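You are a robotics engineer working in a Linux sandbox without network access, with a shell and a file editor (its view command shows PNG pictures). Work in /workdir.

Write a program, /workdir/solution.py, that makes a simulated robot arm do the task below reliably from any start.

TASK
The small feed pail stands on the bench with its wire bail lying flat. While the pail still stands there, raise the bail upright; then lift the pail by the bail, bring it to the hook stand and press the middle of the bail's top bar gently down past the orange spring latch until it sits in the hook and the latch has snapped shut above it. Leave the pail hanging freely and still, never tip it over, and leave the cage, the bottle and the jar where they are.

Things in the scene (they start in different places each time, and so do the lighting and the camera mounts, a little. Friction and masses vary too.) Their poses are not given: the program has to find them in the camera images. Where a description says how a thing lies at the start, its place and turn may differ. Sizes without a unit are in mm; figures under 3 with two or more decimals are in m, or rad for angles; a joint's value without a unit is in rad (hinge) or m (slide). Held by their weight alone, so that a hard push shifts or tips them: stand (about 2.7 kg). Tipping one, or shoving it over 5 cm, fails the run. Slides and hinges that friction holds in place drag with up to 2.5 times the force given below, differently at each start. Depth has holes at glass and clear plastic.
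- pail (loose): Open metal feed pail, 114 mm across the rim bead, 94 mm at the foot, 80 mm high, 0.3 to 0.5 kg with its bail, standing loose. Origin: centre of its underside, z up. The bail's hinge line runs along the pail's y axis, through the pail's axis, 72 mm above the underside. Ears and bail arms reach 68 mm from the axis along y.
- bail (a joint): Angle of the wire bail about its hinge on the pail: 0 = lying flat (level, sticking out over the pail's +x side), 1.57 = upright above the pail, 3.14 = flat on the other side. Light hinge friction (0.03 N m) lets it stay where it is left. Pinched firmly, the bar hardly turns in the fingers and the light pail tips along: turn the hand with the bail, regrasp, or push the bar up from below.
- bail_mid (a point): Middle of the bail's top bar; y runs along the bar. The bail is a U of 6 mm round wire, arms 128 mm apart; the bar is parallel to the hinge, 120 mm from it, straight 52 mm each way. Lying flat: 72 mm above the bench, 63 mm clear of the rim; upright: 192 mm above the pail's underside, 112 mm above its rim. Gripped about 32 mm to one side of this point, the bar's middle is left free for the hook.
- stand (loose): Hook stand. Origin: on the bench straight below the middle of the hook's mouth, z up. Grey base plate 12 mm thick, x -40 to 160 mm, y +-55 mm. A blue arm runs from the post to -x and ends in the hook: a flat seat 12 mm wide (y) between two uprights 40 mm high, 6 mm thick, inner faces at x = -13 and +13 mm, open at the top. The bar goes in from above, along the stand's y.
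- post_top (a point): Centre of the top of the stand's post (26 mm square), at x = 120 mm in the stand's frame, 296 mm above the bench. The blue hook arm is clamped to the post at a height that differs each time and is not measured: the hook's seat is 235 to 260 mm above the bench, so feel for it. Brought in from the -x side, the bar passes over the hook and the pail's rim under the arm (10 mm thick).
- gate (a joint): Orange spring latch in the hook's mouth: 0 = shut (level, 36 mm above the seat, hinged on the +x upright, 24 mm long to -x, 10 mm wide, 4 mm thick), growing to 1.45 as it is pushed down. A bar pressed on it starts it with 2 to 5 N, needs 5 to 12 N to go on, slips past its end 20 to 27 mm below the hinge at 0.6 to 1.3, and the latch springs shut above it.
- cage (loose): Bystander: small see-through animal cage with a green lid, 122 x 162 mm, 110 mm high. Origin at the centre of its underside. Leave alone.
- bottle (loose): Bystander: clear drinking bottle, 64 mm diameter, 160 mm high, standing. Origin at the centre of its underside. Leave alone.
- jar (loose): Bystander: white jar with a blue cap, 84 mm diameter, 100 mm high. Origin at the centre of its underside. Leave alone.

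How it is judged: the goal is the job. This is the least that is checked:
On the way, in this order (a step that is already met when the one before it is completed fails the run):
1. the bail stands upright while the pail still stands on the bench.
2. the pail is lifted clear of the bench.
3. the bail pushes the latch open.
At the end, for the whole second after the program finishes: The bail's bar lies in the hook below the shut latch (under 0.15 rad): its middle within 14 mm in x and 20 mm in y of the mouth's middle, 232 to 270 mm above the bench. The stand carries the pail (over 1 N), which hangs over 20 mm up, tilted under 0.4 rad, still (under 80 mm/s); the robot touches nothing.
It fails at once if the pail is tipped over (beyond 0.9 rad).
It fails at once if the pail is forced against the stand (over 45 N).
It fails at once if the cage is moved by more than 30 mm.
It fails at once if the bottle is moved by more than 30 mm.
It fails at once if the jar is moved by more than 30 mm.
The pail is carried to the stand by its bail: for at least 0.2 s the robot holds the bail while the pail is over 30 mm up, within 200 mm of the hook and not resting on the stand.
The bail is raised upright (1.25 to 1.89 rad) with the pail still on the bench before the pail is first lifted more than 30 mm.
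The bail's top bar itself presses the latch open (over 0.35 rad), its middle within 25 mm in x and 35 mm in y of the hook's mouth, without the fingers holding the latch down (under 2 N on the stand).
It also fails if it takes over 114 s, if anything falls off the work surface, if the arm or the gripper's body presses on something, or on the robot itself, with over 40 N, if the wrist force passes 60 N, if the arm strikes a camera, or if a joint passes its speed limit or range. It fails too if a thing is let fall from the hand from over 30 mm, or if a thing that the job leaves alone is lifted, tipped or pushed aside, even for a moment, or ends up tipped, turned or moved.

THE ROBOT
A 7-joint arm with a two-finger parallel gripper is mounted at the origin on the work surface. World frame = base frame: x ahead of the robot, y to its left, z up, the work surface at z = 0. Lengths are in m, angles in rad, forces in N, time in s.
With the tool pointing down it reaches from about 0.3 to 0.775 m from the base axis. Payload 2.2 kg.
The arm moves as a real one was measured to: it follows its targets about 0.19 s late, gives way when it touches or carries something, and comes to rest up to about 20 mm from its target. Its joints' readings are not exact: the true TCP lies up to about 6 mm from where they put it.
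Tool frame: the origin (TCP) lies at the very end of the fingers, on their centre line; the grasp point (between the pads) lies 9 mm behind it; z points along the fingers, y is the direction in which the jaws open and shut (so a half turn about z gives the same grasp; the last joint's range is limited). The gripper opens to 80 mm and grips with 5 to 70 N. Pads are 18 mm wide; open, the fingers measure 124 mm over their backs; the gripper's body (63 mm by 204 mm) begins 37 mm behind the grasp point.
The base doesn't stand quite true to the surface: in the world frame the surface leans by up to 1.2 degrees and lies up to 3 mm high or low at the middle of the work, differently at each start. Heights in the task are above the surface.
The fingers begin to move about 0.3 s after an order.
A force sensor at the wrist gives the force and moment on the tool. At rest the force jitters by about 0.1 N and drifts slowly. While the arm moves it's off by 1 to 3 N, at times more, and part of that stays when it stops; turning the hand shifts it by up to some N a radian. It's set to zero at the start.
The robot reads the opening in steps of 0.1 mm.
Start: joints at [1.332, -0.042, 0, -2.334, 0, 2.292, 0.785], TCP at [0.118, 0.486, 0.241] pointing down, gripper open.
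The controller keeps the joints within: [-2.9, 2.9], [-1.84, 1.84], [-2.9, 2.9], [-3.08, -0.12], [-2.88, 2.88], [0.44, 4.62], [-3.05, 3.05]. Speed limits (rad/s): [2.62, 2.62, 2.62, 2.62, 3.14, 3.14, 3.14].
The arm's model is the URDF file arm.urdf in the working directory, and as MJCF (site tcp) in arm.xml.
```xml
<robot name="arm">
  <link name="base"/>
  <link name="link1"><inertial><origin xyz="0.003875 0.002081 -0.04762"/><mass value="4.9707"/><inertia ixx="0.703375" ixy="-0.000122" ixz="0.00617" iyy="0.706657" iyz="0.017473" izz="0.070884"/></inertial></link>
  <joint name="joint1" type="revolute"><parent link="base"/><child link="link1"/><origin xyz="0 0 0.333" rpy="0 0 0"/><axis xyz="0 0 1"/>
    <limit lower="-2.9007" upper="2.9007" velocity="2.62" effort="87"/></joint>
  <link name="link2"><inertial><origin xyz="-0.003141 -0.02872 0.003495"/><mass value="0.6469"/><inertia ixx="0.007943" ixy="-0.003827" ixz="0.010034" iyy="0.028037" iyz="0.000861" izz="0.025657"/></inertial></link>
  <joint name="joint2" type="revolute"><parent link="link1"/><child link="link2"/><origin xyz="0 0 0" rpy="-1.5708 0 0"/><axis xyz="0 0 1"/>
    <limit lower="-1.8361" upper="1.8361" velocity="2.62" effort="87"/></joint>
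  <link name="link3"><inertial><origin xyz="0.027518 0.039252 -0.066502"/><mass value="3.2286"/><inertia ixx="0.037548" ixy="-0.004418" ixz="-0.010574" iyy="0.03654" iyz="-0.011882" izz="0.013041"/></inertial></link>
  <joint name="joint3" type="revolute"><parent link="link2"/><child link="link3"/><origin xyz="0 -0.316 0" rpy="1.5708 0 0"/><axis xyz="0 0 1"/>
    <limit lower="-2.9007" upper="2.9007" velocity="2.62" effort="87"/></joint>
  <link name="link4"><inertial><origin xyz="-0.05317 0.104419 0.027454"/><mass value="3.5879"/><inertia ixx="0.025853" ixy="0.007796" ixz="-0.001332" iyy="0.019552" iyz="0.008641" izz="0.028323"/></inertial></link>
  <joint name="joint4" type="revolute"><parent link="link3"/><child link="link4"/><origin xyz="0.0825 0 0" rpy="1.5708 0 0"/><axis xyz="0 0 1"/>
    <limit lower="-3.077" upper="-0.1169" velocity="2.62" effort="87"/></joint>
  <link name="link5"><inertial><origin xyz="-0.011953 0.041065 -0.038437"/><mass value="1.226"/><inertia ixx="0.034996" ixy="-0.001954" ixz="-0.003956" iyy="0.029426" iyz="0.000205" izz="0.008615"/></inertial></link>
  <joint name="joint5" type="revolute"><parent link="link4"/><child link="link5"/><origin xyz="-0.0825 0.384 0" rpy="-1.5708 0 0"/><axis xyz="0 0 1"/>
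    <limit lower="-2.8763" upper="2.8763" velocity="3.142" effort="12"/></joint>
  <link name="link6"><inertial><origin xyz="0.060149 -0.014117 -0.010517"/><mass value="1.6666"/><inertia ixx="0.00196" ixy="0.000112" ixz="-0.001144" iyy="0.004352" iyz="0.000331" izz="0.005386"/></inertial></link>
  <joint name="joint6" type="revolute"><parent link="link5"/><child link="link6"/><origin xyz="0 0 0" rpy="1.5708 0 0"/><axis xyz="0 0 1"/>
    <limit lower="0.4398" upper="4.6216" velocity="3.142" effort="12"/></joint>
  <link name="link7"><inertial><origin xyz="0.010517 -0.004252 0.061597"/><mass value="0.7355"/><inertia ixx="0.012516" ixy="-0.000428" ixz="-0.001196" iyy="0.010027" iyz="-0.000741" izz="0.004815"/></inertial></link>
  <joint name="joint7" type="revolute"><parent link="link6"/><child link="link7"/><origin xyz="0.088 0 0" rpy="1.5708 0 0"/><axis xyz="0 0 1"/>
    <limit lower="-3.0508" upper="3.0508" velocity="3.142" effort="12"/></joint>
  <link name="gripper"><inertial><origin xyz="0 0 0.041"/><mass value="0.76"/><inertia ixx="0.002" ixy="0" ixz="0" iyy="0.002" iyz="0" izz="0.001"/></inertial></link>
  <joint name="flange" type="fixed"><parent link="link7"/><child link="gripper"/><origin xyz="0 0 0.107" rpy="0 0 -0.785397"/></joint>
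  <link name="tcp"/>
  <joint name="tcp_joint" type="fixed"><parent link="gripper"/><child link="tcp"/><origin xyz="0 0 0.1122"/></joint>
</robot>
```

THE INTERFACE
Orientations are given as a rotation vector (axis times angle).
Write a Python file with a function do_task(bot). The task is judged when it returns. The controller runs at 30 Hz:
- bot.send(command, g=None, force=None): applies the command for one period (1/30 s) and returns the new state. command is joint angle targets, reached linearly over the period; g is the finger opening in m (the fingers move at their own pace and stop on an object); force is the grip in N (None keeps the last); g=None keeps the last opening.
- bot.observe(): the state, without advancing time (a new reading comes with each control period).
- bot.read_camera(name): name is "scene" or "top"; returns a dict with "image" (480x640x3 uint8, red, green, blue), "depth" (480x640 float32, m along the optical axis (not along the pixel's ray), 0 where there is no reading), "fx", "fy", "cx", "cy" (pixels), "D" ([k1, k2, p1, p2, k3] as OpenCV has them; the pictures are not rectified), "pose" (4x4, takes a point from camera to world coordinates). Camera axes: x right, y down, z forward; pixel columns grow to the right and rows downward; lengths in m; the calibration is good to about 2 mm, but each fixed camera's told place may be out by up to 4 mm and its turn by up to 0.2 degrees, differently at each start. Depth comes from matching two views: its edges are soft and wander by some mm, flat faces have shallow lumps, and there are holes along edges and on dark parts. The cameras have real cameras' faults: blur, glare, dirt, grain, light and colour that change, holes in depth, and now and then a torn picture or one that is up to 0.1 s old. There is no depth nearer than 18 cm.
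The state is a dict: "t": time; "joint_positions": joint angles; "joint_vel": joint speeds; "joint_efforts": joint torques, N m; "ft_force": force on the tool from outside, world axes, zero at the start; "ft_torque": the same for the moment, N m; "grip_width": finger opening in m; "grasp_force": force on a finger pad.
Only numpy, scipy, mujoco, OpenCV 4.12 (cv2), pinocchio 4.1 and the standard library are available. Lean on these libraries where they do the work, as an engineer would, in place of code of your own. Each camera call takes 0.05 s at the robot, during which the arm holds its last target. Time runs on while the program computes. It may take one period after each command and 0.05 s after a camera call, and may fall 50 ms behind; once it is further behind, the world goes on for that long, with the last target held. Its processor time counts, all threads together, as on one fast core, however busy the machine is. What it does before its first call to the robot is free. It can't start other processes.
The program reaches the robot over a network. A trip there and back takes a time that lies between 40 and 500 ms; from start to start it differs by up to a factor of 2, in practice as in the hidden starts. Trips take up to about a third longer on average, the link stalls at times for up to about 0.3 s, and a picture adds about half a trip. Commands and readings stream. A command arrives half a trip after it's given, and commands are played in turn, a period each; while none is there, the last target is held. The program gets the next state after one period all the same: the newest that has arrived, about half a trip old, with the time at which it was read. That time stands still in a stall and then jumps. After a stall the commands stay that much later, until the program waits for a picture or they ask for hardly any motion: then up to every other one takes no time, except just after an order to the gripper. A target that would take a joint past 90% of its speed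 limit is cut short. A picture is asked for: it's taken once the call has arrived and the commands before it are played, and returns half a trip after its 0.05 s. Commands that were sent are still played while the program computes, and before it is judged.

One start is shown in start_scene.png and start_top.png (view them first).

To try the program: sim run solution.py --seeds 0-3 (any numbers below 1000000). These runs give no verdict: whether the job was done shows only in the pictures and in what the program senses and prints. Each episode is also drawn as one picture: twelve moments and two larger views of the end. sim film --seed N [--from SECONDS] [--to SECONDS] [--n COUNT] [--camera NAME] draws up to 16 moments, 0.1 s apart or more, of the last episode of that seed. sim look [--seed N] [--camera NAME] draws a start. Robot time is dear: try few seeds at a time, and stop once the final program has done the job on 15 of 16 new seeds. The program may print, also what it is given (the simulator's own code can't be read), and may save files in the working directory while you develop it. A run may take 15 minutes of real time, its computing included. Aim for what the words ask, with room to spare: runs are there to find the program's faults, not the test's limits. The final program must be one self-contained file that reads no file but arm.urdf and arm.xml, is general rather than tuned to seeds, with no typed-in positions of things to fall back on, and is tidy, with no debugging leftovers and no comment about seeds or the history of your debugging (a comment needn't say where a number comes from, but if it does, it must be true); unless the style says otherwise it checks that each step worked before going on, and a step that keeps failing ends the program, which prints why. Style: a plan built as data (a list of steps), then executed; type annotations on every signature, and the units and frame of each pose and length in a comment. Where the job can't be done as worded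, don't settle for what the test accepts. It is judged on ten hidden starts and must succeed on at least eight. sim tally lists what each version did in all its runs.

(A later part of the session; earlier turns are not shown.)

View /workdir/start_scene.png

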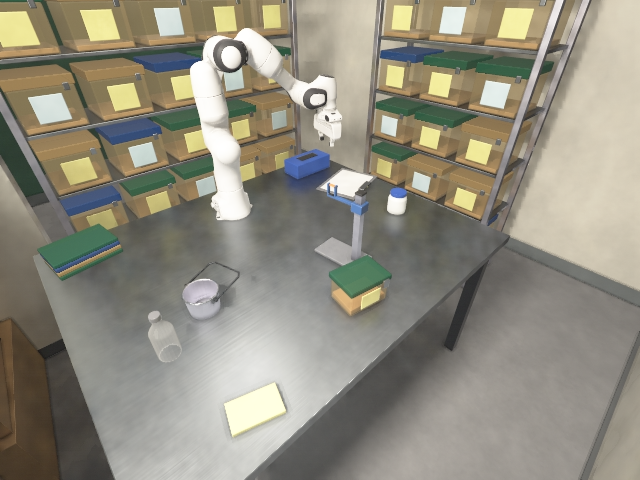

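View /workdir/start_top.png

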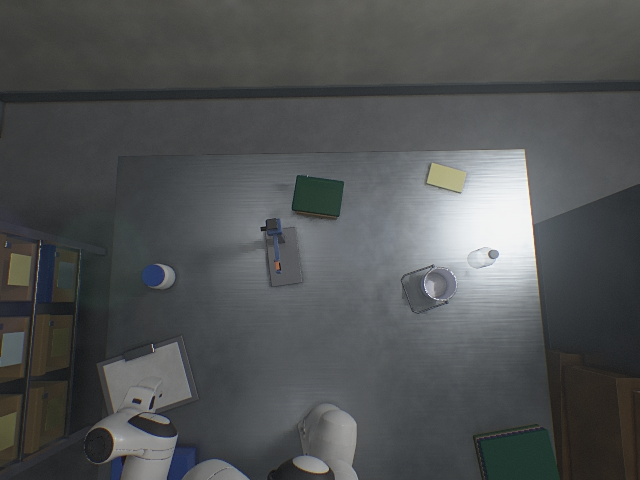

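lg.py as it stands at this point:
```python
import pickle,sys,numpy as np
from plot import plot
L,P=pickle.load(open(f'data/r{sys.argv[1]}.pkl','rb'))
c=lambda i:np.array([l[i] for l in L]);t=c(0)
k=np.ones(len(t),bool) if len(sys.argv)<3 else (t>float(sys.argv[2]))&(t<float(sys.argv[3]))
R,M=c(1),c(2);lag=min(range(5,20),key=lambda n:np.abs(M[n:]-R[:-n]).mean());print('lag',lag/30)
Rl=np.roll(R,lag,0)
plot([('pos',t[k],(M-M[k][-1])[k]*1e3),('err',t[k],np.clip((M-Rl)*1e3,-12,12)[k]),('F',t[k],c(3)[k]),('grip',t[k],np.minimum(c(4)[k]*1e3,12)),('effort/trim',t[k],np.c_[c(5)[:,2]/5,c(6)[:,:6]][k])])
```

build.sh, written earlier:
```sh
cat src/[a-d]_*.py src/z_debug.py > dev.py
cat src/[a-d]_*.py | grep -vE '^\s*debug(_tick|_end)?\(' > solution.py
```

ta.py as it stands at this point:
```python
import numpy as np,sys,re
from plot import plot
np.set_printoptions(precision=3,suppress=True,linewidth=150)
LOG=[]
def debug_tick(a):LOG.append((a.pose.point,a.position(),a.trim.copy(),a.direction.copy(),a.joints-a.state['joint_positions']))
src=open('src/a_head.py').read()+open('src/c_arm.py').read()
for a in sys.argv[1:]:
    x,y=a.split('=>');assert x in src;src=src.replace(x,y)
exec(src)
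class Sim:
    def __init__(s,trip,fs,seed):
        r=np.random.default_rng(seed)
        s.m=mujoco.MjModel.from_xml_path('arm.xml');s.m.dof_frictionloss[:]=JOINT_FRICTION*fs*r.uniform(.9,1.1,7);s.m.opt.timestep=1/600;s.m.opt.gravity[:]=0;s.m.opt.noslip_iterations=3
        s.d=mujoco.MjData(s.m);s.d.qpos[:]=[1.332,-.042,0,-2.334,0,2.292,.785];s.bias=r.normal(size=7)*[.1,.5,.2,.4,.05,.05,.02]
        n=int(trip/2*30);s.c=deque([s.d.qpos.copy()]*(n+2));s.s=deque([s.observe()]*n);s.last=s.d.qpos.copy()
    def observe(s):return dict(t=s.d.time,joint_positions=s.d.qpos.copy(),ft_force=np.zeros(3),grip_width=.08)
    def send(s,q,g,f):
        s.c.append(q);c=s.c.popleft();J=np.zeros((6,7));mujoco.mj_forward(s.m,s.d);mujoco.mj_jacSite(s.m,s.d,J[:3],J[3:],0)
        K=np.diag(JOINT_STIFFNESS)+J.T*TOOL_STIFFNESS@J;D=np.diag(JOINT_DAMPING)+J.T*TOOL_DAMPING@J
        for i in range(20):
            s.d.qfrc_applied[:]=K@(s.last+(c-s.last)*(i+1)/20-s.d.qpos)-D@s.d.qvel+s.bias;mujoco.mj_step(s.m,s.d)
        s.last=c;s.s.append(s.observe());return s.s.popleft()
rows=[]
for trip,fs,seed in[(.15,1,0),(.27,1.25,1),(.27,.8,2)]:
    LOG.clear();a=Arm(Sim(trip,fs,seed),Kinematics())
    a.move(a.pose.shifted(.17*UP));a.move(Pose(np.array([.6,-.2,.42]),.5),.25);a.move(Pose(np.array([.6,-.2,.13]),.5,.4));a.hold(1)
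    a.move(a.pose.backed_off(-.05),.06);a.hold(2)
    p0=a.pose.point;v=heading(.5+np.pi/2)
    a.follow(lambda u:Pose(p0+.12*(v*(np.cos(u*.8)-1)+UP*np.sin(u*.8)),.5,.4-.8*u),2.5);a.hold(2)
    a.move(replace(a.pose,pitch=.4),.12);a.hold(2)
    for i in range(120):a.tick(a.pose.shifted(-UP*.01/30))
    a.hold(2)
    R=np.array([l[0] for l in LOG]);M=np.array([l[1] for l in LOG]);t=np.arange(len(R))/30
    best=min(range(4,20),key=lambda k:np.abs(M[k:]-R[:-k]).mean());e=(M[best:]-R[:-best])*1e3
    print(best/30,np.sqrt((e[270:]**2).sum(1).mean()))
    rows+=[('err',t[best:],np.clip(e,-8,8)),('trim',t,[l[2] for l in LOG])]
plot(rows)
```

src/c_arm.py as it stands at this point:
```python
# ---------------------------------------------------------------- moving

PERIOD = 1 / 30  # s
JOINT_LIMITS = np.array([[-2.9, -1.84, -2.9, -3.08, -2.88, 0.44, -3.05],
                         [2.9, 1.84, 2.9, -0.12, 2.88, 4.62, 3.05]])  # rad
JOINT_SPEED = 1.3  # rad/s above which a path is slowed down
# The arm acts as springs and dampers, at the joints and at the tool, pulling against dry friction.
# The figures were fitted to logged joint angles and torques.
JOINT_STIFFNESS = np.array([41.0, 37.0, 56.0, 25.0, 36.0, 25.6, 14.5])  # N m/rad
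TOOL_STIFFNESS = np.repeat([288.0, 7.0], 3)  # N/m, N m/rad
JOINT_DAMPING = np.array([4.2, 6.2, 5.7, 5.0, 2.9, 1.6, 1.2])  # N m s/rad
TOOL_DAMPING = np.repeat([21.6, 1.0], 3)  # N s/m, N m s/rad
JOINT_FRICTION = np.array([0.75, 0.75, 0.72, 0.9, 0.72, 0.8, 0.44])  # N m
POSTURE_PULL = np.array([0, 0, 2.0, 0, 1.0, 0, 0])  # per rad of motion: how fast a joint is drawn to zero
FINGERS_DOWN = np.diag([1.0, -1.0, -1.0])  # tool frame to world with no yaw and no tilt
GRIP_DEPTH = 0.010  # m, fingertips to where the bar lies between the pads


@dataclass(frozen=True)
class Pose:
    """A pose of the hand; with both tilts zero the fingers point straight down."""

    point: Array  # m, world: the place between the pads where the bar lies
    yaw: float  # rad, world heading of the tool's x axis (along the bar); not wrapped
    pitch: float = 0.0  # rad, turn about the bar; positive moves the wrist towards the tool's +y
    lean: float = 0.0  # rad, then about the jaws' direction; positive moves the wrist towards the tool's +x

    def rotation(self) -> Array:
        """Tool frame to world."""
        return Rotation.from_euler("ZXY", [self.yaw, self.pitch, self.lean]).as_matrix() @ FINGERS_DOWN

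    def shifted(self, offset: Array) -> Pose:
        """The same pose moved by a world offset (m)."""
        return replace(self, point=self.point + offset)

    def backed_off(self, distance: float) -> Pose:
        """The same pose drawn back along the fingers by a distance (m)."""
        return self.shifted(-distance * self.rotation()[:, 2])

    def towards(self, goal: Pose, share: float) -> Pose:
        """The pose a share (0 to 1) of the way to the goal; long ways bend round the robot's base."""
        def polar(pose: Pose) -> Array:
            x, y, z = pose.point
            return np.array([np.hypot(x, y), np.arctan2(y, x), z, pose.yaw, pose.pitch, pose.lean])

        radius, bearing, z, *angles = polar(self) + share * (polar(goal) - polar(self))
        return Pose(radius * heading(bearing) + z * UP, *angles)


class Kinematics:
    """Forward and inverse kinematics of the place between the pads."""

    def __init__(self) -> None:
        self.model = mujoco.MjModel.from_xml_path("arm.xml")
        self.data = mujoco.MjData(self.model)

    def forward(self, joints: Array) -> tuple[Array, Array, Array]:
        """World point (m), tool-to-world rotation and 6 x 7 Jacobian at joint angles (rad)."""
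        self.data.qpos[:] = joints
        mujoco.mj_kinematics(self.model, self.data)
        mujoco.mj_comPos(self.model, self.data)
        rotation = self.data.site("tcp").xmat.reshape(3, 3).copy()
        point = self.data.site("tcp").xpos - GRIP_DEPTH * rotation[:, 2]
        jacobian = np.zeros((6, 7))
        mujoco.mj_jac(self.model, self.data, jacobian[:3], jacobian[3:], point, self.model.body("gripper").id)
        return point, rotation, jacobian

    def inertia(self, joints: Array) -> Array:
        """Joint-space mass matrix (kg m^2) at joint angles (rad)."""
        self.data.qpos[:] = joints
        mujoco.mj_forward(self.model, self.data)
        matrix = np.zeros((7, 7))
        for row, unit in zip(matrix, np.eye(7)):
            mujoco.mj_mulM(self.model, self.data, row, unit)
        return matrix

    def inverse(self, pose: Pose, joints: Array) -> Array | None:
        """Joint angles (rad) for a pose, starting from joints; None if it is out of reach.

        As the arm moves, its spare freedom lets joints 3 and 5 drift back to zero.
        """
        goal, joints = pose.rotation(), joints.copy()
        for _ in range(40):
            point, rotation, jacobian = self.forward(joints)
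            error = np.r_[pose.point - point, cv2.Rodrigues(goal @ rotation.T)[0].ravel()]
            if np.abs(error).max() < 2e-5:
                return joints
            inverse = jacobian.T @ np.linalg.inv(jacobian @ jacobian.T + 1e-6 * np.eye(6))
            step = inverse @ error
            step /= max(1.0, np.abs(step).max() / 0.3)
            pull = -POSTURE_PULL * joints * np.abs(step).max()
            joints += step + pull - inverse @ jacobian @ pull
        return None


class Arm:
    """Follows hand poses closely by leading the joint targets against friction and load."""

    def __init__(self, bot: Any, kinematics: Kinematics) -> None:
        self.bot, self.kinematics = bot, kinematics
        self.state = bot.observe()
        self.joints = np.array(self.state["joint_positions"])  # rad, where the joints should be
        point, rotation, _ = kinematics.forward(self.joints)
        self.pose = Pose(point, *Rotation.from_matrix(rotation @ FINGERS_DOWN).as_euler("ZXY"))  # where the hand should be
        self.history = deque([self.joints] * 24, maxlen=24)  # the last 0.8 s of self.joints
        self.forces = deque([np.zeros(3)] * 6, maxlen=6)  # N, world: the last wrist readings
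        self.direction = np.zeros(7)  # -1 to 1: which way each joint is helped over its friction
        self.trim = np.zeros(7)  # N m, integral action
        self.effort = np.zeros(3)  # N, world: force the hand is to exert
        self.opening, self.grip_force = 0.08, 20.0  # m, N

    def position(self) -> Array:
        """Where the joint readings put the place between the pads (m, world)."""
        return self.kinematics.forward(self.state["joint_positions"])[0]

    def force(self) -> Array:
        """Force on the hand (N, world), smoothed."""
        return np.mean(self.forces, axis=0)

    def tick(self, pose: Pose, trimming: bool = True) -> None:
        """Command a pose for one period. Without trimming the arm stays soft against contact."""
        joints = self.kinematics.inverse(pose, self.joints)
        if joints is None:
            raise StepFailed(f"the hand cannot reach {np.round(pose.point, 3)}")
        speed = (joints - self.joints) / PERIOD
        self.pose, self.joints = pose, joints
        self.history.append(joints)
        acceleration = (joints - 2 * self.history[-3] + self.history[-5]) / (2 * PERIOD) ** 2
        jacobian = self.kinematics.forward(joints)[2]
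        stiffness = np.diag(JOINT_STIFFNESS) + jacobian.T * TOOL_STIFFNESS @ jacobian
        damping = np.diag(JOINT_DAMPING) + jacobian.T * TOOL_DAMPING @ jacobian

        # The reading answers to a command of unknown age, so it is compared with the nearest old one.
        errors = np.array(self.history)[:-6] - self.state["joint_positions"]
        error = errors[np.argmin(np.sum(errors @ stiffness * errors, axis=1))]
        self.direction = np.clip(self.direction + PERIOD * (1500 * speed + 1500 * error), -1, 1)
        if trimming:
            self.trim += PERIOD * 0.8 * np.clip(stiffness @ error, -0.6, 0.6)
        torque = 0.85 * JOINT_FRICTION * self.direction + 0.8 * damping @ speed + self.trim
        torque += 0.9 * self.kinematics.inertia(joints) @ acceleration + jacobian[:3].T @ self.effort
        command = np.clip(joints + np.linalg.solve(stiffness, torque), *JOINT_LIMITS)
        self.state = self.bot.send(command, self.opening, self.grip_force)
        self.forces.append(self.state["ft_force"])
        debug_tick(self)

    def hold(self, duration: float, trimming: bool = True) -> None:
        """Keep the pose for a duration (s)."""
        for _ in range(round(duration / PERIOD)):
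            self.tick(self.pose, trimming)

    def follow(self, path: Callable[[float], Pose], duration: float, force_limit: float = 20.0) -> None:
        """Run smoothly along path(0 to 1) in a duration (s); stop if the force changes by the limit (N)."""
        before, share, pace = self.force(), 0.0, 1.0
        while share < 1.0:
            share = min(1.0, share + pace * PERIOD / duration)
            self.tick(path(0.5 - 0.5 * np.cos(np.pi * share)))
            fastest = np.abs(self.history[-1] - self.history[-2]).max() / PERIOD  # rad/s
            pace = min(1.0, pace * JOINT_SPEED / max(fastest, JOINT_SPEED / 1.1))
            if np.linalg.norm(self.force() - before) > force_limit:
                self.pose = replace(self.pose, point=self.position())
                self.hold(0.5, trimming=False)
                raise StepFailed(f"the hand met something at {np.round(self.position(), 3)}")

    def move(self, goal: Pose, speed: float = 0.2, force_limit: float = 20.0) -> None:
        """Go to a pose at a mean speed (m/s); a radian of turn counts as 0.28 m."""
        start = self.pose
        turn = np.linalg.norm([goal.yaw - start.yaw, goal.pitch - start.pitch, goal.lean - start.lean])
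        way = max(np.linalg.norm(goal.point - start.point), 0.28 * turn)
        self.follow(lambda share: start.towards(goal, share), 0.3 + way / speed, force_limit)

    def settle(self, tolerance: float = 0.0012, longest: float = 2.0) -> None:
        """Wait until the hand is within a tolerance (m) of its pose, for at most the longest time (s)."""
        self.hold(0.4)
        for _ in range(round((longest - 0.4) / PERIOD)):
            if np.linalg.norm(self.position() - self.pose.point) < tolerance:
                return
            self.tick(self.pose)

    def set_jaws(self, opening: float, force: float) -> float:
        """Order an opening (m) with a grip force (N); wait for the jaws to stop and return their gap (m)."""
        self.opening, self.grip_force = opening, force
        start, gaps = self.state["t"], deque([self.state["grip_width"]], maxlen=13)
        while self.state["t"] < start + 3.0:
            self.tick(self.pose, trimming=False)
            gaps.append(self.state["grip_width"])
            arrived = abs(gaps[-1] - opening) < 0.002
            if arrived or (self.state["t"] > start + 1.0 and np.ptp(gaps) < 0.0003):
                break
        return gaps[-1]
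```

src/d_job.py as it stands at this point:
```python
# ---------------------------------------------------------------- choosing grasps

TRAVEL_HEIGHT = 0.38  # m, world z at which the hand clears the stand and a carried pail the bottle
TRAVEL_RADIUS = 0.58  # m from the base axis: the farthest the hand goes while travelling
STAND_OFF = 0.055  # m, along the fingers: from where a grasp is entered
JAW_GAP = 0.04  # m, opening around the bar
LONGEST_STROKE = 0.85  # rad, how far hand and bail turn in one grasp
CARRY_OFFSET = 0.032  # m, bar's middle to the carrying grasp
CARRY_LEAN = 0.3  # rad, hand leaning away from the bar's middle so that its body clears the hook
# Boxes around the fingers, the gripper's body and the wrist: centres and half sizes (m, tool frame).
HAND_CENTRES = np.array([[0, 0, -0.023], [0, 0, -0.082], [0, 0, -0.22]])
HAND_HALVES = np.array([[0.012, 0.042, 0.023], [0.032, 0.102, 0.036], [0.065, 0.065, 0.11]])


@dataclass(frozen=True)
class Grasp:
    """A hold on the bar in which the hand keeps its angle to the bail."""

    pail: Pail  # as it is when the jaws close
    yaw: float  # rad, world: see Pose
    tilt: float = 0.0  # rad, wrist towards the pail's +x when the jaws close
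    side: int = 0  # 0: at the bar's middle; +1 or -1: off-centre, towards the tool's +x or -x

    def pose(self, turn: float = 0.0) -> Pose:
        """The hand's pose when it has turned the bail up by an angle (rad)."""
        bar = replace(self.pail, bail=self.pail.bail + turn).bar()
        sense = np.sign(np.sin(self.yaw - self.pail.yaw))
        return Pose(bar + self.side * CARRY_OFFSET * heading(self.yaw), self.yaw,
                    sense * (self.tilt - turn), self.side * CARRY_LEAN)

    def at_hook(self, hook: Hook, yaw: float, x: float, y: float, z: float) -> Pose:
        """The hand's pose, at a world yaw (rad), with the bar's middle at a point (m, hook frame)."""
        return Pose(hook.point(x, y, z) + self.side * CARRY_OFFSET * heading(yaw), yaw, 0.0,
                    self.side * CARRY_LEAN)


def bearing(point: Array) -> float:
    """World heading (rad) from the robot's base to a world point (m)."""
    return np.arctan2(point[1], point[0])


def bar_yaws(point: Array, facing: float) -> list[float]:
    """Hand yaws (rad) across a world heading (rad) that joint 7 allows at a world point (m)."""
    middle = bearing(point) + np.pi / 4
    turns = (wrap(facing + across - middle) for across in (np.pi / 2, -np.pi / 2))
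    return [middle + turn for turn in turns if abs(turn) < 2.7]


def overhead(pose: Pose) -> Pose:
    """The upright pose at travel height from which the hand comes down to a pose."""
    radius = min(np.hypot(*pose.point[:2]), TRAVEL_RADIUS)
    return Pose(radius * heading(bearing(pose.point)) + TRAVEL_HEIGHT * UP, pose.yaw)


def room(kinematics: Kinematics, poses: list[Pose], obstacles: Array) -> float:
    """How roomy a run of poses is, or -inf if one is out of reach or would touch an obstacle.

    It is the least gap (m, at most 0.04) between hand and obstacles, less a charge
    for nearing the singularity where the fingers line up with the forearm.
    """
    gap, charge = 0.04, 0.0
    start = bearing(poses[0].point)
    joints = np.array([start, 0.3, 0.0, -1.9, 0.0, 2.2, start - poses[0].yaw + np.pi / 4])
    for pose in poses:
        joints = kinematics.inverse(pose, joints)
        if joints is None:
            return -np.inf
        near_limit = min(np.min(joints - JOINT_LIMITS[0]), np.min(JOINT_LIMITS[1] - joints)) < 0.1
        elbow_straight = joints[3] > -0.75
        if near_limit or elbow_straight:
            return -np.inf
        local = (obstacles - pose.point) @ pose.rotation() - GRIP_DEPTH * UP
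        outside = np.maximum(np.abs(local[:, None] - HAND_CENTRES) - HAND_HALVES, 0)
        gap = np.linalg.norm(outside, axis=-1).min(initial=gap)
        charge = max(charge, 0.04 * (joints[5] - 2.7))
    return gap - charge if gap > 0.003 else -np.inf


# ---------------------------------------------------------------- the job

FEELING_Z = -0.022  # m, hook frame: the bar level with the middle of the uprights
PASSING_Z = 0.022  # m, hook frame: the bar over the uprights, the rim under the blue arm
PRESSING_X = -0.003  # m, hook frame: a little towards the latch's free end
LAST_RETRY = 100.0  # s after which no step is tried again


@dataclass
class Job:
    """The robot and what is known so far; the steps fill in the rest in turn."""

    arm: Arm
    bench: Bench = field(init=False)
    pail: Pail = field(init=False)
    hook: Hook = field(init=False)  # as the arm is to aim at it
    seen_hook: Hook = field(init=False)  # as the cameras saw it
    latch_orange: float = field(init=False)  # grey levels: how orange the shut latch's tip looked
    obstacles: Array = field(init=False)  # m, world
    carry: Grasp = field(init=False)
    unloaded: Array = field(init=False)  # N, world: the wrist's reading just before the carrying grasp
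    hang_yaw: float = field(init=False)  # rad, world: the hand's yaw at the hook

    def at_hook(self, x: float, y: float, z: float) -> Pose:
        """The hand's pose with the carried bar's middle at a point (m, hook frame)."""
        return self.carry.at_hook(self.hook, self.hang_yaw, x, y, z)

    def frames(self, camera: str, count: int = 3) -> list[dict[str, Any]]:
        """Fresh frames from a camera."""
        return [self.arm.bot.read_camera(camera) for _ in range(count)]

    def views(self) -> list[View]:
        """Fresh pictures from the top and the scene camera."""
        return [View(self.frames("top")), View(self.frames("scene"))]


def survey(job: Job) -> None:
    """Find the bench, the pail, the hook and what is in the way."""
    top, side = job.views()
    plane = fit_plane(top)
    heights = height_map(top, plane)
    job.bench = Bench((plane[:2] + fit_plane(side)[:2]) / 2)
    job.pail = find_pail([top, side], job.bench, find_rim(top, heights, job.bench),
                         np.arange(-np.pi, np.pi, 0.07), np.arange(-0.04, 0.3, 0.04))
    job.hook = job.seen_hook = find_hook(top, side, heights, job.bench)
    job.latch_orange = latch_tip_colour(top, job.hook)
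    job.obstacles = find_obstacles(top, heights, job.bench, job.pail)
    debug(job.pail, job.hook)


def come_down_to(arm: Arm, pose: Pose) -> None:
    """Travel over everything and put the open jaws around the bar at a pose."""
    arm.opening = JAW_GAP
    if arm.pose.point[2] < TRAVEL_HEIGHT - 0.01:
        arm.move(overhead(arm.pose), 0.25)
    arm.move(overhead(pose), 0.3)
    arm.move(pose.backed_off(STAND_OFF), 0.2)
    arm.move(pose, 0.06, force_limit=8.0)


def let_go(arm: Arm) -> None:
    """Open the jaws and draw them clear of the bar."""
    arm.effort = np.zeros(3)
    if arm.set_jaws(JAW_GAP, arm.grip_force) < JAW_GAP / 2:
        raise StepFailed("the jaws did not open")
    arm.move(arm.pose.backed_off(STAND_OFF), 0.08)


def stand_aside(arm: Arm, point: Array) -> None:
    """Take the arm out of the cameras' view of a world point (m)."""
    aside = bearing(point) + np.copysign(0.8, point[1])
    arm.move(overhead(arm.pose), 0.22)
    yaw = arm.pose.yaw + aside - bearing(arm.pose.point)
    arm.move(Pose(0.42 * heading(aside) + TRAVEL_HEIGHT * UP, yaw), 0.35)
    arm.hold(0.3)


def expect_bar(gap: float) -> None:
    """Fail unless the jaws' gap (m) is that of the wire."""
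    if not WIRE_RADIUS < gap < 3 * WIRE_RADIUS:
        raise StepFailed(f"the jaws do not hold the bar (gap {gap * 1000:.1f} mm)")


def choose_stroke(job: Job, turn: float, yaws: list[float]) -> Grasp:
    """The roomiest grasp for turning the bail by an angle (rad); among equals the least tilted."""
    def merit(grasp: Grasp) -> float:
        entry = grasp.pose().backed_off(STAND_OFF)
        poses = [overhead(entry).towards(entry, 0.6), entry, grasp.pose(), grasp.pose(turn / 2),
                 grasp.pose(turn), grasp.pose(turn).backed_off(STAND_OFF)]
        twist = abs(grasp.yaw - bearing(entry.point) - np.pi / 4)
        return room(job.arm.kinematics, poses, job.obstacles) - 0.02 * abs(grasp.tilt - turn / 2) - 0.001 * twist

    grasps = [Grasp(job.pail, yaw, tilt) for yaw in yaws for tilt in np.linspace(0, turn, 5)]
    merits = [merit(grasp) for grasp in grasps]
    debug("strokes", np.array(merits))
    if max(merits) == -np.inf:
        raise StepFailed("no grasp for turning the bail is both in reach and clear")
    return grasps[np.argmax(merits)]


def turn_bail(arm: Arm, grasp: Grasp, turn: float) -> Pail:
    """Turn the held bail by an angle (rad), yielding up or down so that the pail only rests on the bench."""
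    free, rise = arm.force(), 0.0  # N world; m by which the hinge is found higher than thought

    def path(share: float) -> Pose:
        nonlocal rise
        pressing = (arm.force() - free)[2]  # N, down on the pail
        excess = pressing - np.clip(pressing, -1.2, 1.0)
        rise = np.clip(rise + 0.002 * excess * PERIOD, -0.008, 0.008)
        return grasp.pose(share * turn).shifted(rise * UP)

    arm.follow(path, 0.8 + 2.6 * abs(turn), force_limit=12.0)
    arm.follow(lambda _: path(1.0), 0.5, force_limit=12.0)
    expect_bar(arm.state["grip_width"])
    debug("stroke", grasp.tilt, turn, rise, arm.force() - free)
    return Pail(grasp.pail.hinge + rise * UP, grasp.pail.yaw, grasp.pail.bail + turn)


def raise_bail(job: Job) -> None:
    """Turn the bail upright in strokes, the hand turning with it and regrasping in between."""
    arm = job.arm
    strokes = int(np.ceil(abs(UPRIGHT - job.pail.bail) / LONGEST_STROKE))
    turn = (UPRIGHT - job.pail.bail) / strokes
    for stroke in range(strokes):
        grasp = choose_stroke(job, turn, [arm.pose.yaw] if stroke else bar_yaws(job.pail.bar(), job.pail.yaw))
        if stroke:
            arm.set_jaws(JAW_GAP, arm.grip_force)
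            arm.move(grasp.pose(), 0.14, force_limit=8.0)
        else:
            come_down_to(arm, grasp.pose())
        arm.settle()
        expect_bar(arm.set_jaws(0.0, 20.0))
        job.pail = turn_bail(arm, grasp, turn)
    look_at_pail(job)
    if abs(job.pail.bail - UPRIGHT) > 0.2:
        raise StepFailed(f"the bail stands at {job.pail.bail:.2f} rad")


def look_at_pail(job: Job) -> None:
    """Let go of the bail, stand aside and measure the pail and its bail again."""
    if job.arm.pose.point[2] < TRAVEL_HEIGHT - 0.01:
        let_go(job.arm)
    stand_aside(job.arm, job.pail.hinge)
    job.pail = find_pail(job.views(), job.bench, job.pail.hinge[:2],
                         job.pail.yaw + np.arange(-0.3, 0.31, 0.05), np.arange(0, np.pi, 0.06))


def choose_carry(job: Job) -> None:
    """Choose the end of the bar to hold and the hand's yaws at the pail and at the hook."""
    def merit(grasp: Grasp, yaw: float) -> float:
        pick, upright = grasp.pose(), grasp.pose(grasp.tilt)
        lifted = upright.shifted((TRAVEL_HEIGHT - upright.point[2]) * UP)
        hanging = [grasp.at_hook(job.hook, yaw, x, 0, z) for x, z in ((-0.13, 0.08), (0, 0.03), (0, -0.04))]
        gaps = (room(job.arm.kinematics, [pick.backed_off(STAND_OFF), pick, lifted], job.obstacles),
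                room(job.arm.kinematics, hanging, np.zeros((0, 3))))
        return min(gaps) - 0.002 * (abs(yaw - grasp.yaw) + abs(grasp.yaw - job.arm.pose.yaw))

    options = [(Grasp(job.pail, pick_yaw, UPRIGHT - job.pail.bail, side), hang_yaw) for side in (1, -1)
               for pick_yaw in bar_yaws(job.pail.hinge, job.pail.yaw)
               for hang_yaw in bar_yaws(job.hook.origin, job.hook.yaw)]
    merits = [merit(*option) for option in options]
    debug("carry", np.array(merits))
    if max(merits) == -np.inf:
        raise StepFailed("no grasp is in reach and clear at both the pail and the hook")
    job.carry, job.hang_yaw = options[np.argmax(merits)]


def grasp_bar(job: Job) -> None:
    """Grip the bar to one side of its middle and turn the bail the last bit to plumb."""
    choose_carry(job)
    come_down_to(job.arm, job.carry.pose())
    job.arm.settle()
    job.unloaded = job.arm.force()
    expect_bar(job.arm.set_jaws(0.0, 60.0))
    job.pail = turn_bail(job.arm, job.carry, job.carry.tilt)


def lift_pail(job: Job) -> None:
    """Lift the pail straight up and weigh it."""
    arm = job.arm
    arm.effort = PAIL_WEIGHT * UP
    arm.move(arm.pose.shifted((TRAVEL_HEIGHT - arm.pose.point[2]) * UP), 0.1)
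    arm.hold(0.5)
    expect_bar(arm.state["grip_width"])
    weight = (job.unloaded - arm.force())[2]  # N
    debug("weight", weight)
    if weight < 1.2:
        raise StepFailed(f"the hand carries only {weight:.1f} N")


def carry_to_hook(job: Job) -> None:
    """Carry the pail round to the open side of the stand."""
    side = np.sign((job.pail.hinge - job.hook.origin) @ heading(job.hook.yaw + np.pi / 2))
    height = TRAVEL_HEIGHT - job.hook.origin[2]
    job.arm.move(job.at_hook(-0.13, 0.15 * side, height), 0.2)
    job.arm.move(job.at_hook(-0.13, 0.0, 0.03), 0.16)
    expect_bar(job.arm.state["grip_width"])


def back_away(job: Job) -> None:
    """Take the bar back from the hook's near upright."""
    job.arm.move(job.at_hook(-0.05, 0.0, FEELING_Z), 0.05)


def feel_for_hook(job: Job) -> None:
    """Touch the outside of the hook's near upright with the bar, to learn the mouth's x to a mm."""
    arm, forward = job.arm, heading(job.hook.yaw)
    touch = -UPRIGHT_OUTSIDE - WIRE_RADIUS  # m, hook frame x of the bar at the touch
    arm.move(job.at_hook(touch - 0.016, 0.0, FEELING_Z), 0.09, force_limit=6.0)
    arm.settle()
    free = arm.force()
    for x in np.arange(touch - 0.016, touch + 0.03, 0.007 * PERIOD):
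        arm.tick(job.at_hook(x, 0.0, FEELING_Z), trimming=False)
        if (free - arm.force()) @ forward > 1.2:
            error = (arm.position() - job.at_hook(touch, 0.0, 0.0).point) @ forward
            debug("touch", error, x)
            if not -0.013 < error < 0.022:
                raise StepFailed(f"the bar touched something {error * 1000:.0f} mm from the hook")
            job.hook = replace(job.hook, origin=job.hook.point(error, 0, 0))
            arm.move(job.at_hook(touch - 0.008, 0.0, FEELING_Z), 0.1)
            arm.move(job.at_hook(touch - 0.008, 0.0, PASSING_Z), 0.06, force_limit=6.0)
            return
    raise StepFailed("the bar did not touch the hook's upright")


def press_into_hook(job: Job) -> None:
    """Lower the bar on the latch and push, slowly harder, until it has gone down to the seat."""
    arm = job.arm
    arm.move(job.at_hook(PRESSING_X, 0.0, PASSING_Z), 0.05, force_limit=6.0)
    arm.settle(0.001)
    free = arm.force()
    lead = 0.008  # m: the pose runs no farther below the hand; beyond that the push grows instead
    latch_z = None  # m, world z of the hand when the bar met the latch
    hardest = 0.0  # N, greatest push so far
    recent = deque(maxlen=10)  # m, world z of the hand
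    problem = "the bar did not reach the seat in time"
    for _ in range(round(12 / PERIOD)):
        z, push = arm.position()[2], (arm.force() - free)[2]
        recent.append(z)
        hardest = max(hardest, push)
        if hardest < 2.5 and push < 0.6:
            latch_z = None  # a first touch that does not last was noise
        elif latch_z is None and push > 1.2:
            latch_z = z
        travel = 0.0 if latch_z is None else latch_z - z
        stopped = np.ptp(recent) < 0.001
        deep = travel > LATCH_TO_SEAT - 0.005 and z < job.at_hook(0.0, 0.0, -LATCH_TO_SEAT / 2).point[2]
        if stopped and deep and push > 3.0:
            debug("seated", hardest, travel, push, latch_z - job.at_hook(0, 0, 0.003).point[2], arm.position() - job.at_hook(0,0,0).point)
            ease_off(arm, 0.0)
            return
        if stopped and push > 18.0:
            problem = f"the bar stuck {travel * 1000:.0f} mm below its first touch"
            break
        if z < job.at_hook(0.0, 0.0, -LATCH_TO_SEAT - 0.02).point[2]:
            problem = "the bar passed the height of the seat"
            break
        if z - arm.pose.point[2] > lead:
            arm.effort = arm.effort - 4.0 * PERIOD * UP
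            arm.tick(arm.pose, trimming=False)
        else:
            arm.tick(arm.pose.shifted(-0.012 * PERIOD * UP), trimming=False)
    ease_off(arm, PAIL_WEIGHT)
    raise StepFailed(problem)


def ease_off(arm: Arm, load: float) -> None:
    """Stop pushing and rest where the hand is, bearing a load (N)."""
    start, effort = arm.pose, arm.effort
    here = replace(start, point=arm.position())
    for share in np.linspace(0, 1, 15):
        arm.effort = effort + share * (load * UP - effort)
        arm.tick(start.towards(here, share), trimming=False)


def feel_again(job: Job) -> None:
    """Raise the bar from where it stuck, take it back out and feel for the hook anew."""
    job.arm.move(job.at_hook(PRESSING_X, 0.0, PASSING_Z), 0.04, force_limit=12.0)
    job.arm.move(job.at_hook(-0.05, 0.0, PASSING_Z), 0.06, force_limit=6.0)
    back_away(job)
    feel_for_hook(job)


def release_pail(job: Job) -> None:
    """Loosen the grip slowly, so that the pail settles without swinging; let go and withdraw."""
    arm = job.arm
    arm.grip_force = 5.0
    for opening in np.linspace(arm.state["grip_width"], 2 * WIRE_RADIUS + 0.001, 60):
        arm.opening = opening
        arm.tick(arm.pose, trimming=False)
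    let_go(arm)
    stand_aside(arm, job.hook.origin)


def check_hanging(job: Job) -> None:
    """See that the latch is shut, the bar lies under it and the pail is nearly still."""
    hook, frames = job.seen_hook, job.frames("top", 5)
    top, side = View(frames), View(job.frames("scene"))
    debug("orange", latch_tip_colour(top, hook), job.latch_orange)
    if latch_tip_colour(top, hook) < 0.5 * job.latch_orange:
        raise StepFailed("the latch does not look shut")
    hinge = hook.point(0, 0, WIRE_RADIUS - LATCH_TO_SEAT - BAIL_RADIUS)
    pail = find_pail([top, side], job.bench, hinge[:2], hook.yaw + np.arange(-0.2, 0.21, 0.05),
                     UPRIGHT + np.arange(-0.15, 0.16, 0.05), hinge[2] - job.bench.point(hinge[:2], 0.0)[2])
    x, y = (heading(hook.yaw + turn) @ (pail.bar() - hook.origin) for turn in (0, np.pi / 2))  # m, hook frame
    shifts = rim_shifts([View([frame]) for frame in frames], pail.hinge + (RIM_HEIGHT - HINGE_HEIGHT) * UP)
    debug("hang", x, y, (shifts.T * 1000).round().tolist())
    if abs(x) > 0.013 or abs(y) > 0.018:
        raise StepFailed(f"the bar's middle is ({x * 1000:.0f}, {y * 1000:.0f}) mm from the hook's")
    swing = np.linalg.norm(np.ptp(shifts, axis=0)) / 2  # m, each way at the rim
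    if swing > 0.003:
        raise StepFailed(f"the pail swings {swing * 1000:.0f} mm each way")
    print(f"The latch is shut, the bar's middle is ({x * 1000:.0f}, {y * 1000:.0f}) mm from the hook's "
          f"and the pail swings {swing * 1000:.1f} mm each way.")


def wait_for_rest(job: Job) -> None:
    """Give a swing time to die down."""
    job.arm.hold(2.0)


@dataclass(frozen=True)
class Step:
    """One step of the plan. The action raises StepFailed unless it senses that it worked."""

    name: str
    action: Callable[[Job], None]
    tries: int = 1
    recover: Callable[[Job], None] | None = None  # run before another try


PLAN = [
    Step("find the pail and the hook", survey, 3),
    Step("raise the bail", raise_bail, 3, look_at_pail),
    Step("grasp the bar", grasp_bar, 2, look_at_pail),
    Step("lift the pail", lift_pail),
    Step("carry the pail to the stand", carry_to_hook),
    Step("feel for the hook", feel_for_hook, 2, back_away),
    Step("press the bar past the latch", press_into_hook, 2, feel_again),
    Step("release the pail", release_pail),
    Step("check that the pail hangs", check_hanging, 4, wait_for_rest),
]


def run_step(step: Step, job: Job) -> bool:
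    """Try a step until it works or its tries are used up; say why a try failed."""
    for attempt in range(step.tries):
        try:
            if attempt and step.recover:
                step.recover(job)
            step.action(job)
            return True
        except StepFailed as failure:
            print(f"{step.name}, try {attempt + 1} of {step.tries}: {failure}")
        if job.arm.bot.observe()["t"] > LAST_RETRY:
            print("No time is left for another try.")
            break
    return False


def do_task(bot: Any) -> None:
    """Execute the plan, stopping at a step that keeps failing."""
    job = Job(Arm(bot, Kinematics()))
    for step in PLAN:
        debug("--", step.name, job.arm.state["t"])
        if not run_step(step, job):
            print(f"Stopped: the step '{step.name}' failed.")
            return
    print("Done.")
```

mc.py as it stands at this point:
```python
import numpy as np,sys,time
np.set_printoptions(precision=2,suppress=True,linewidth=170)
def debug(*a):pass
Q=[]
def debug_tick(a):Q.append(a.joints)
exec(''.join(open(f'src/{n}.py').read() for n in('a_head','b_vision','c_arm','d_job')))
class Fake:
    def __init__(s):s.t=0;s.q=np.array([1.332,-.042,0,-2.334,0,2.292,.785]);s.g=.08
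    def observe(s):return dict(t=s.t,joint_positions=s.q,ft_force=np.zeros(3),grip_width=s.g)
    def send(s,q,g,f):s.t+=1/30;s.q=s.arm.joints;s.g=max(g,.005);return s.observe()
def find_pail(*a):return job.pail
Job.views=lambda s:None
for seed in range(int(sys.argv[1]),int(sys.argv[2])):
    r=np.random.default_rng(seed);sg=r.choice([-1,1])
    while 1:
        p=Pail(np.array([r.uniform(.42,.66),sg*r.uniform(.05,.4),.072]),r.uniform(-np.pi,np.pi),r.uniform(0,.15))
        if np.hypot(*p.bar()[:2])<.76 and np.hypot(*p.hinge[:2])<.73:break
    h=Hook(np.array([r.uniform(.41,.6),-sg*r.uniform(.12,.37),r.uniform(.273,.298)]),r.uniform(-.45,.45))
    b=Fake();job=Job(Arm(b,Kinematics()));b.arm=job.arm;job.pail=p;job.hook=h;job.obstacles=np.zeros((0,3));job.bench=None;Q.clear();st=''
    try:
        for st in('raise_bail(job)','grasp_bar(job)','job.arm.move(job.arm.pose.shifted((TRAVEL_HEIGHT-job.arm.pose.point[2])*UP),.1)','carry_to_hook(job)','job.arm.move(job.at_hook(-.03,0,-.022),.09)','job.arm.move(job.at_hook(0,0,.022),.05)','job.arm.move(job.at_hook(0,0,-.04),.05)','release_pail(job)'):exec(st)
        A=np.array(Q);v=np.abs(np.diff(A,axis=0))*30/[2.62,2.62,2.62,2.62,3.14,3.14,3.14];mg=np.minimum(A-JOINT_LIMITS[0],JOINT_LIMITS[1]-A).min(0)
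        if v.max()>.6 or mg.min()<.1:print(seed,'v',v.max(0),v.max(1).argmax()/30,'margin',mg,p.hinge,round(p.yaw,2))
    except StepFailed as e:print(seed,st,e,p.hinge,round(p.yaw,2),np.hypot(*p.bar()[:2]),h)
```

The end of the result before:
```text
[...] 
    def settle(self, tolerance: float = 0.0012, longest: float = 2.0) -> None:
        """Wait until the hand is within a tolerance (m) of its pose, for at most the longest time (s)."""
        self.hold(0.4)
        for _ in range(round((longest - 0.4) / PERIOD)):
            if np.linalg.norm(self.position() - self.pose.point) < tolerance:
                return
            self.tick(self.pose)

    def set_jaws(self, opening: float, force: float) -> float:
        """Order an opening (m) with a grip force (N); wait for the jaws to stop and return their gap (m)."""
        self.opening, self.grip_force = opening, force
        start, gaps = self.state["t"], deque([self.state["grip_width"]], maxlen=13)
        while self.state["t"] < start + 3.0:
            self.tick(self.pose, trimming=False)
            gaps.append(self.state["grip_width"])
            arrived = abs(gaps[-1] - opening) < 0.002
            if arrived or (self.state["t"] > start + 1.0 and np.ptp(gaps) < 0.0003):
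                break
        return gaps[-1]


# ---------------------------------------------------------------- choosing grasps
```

```bash
cd /workdir; python - <<'E'
s=open('src/c_arm.py').read()
s=s.replace('''        self.pose = Pose(point, *Rotation.from_matrix(rotation @ FINGERS_DOWN).as_euler("ZXY"))  # where the hand should be''','''        angles = Rotation.from_matrix(rotation @ FINGERS_DOWN).as_euler("ZXY")
        self.pose = Pose(point, *angles)  # where the hand should be''')
s=s.replace("radius, bearing, z, *angles","radius, azimuth, z, *angles").replace("radius * heading(bearing) +","radius * heading(azimuth) +")
a=s.index('        start, gaps = self.state["t"]');b=s.index("        return gaps[-1]")
s=s[:a]+'''        gaps = [self.state["grip_width"]]
        for _ in range(round(3.0 / PERIOD)):
            self.tick(self.pose, trimming=False)
            gaps.append(self.state["grip_width"])
            arrived = abs(gaps[-1] - opening) < 0.002
            blocked = abs(gaps[-1] - gaps[0]) > 0.002 and np.ptp(gaps[-15:]) < 0.0003
            if arrived or blocked:
                break
'''+s[b:]
open('src/c_arm.py','w').write(s)
s=open('src/d_job.py').read()
s=s.replace("LATCH_TO_SEAT - 0.005 and","LATCH_TO_SEAT - 0.003 and").replace("PASSING_Z = 0.022","PASSING_Z = 0.027")
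s=s.replace("to learn the mouth's x to a mm.","and correct the hook's x by it.")
s=s.replace("FEELING_Z = -0.022","WAITING_X = -0.13  # m, hook frame: the pail clear of the hook at any yaw\nFEELING_Z = -0.022")
s=s.replace("job.at_hook(-0.13, 0.0, 0.03)","job.at_hook(WAITING_X, 0.0, PASSING_Z)").replace("job.at_hook(-0.13,","job.at_hook(WAITING_X,")
s=s.replace("hanging = [grasp.at_hook(job.hook, yaw, x, 0, z) for x, z in ((-0.13, 0.08), (0, 0.03), (0, -0.04))]","hanging = [grasp.at_hook(job.hook, yaw, x, 0, z)\n                   for x, z in ((WAITING_X, 0.08), (0, PASSING_Z), (0, -LATCH_TO_SEAT))]")
s=s.replace("strokes = int(np.ceil(abs(UPRIGHT - job.pail.bail) / LONGEST_STROKE))","strokes = 1 + int(abs(UPRIGHT - job.pail.bail) / LONGEST_STROKE)")
s=s.replace("    height = TRAVEL_HEIGHT - job.hook.origin[2]\n","    height = TRAVEL_HEIGHT - job.hook.origin[2]  # m, hook frame\n")
s=s.replace('''    aside = bearing(point) + np.copysign(0.8, point[1])\n''','''    aside = bearing(point) + np.copysign(0.8, point[1])  # rad, world heading\n''')
open('src/d_job.py','w').write(s)
E
sh build.sh; cp dev.py fault.py; cat >> fault.py <<'E'

def bad_survey(job):
    survey(job); job.pail=replace(job.pail,bail=job.pail.bail+0.25)
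def bad_feel(job):
    feel_for_hook(job); job.hook=replace(job.hook,origin=job.hook.point(-0.013,0,0))
PLAN[0]=replace(PLAN[0],action=bad_survey);PLAN[5]=replace(PLAN[5],action=bad_feel)
E
sim run fault.py --seeds 12
```

```text
seed 12: ran (72.43 s, 1.22 s of it while the program computed)
  peaks (forces smoothed over 0.04 s; joint_speed as a share of its limit): {'wrist_N': 16.06, 'joint_speed': 0.42}
  printed:
    -- find the pail and the hook 0.0
    rim 0.9118 0.2889
    pail fit [0.4093 0.2266 0.4115 0.2203 0.4187 0.1069] 10.5601 3.5947
    latch [ 0.3866 -0.1563  0.2901] [ 0.3864 -0.1567  0.2901] 0.2728 0.2977
    arm -0.2916 [-0.311   0.0002] -0.1247
    Pail(hinge=array([0.4099, 0.2247, 0.0686]), yaw=0.4186584863579461, bail=0.10693019411421753) Hook(origin=array([ 0.3865, -0.1565,  0.2901]), yaw=-0.31102292658023345)
    -- raise the bail 0.0
    strokes [0.0044 0.0176 0.0302 0.0362 0.0332 0.0027 0.0159 0.0285 0.0345 0.0315]
    raise the bail, try 1 of 3: the jaws do not hold the bar (gap 1.3 mm)
    pail fit [0.4093 0.2265 0.4114 0.2203 0.4193 0.1051] 10.535 3.6746
    strokes [-0.0056  0.0103  0.0259  0.0336  0.0319 -0.0073  0.0086  0.0242  0.0319  0.0303]
    stroke 0.5496 0.7328 0.0 [ 0.0997  0.3804 -0.3761]
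    strokes [  -inf 0.0104 0.0265 0.034  0.032 ]
    stroke 0.5496 0.7328 0.0013 [0.0668 0.8129 0.97  ]
    pail fit [0.4083 0.2185 0.4141 0.2141 0.4071 1.5606] 8.0365 5.6937
    -- grasp the bar 39.8833
    carry [0.0369 0.0307 0.0272 0.0307 0.0369 0.0307 0.0272 0.0307]
    stroke 0.0102 0.0102 0.0001 [ 0.4947 -0.5513  0.7146]
    -- lift the pail 48.65
    weight 4.3674
    -- carry the pail to the stand 51.3833
    -- feel for the hook 54.05
    touch 0.0062 -0.0123
    -- press the bar past the latch 62.1167
    press the bar past the latch, try 1 of 2: the bar stuck 3 mm below its first touch
    press the bar past the latch, try 2 of 2: the hand met something at [ 0.39  -0.122  0.301]
    Stopped: the step 'press the bar past the latch' failed.
    log 0.36373
seed 12 drawn, picture: /workdir/pics/film_24_12.png
1 run
```

```bash
cd /workdir; python - <<'E'
s=open('src/d_job.py').read()
s=s.replace('''    job.arm.move(job.at_hook(PRESSING_X, 0.0, PASSING_Z), 0.04, force_limit=12.0)
''','''    job.arm.move(job.arm.pose.shifted(0.004 * UP), 0.02, force_limit=30.0)
    job.arm.hold(0.6, trimming=False)
    job.arm.move(job.at_hook(PRESSING_X, 0.0, PASSING_Z), 0.04, force_limit=10.0)
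''')
open('src/d_job.py','w').write(s)
E
sed -i 's/r.uniform(.42,.66),sg\*r.uniform(.05,.4)/r.uniform(.36,.66),sg*r.uniform(.05,.45)/; s/r.uniform(.41,.6)/r.uniform(.35,.6)/; s/<.76 and/<.77 and np.hypot(*p.bar()[:2])>.3 and/;s/<.73:/<.75:/' mc.py
(for i in 0 1 2 3; do OMP_NUM_THREADS=1 python mc.py $((i*100)) $((i*100+100)) > mc$i.txt & done; wait); cat mc?.txt; python lg.py 0.36373 60 73
```

```text
31 v [0.28 0.39 0.21 0.29 0.31 0.33 0.28] 28.733333333333334 margin [1.57 0.32 2.36 0.08 2.07 0.97 1.7 ] [0.38 0.32 0.07] -0.17
355 raise_bail(job) no grasp for turning the bail is both in reach and clear [ 0.38 -0.12  0.07] -2.75 0.3127035427971638 Hook(origin=array([0.54, 0.19, 0.29]), yaw=-0.290558020027101)
lag 0.23333333333333334
```

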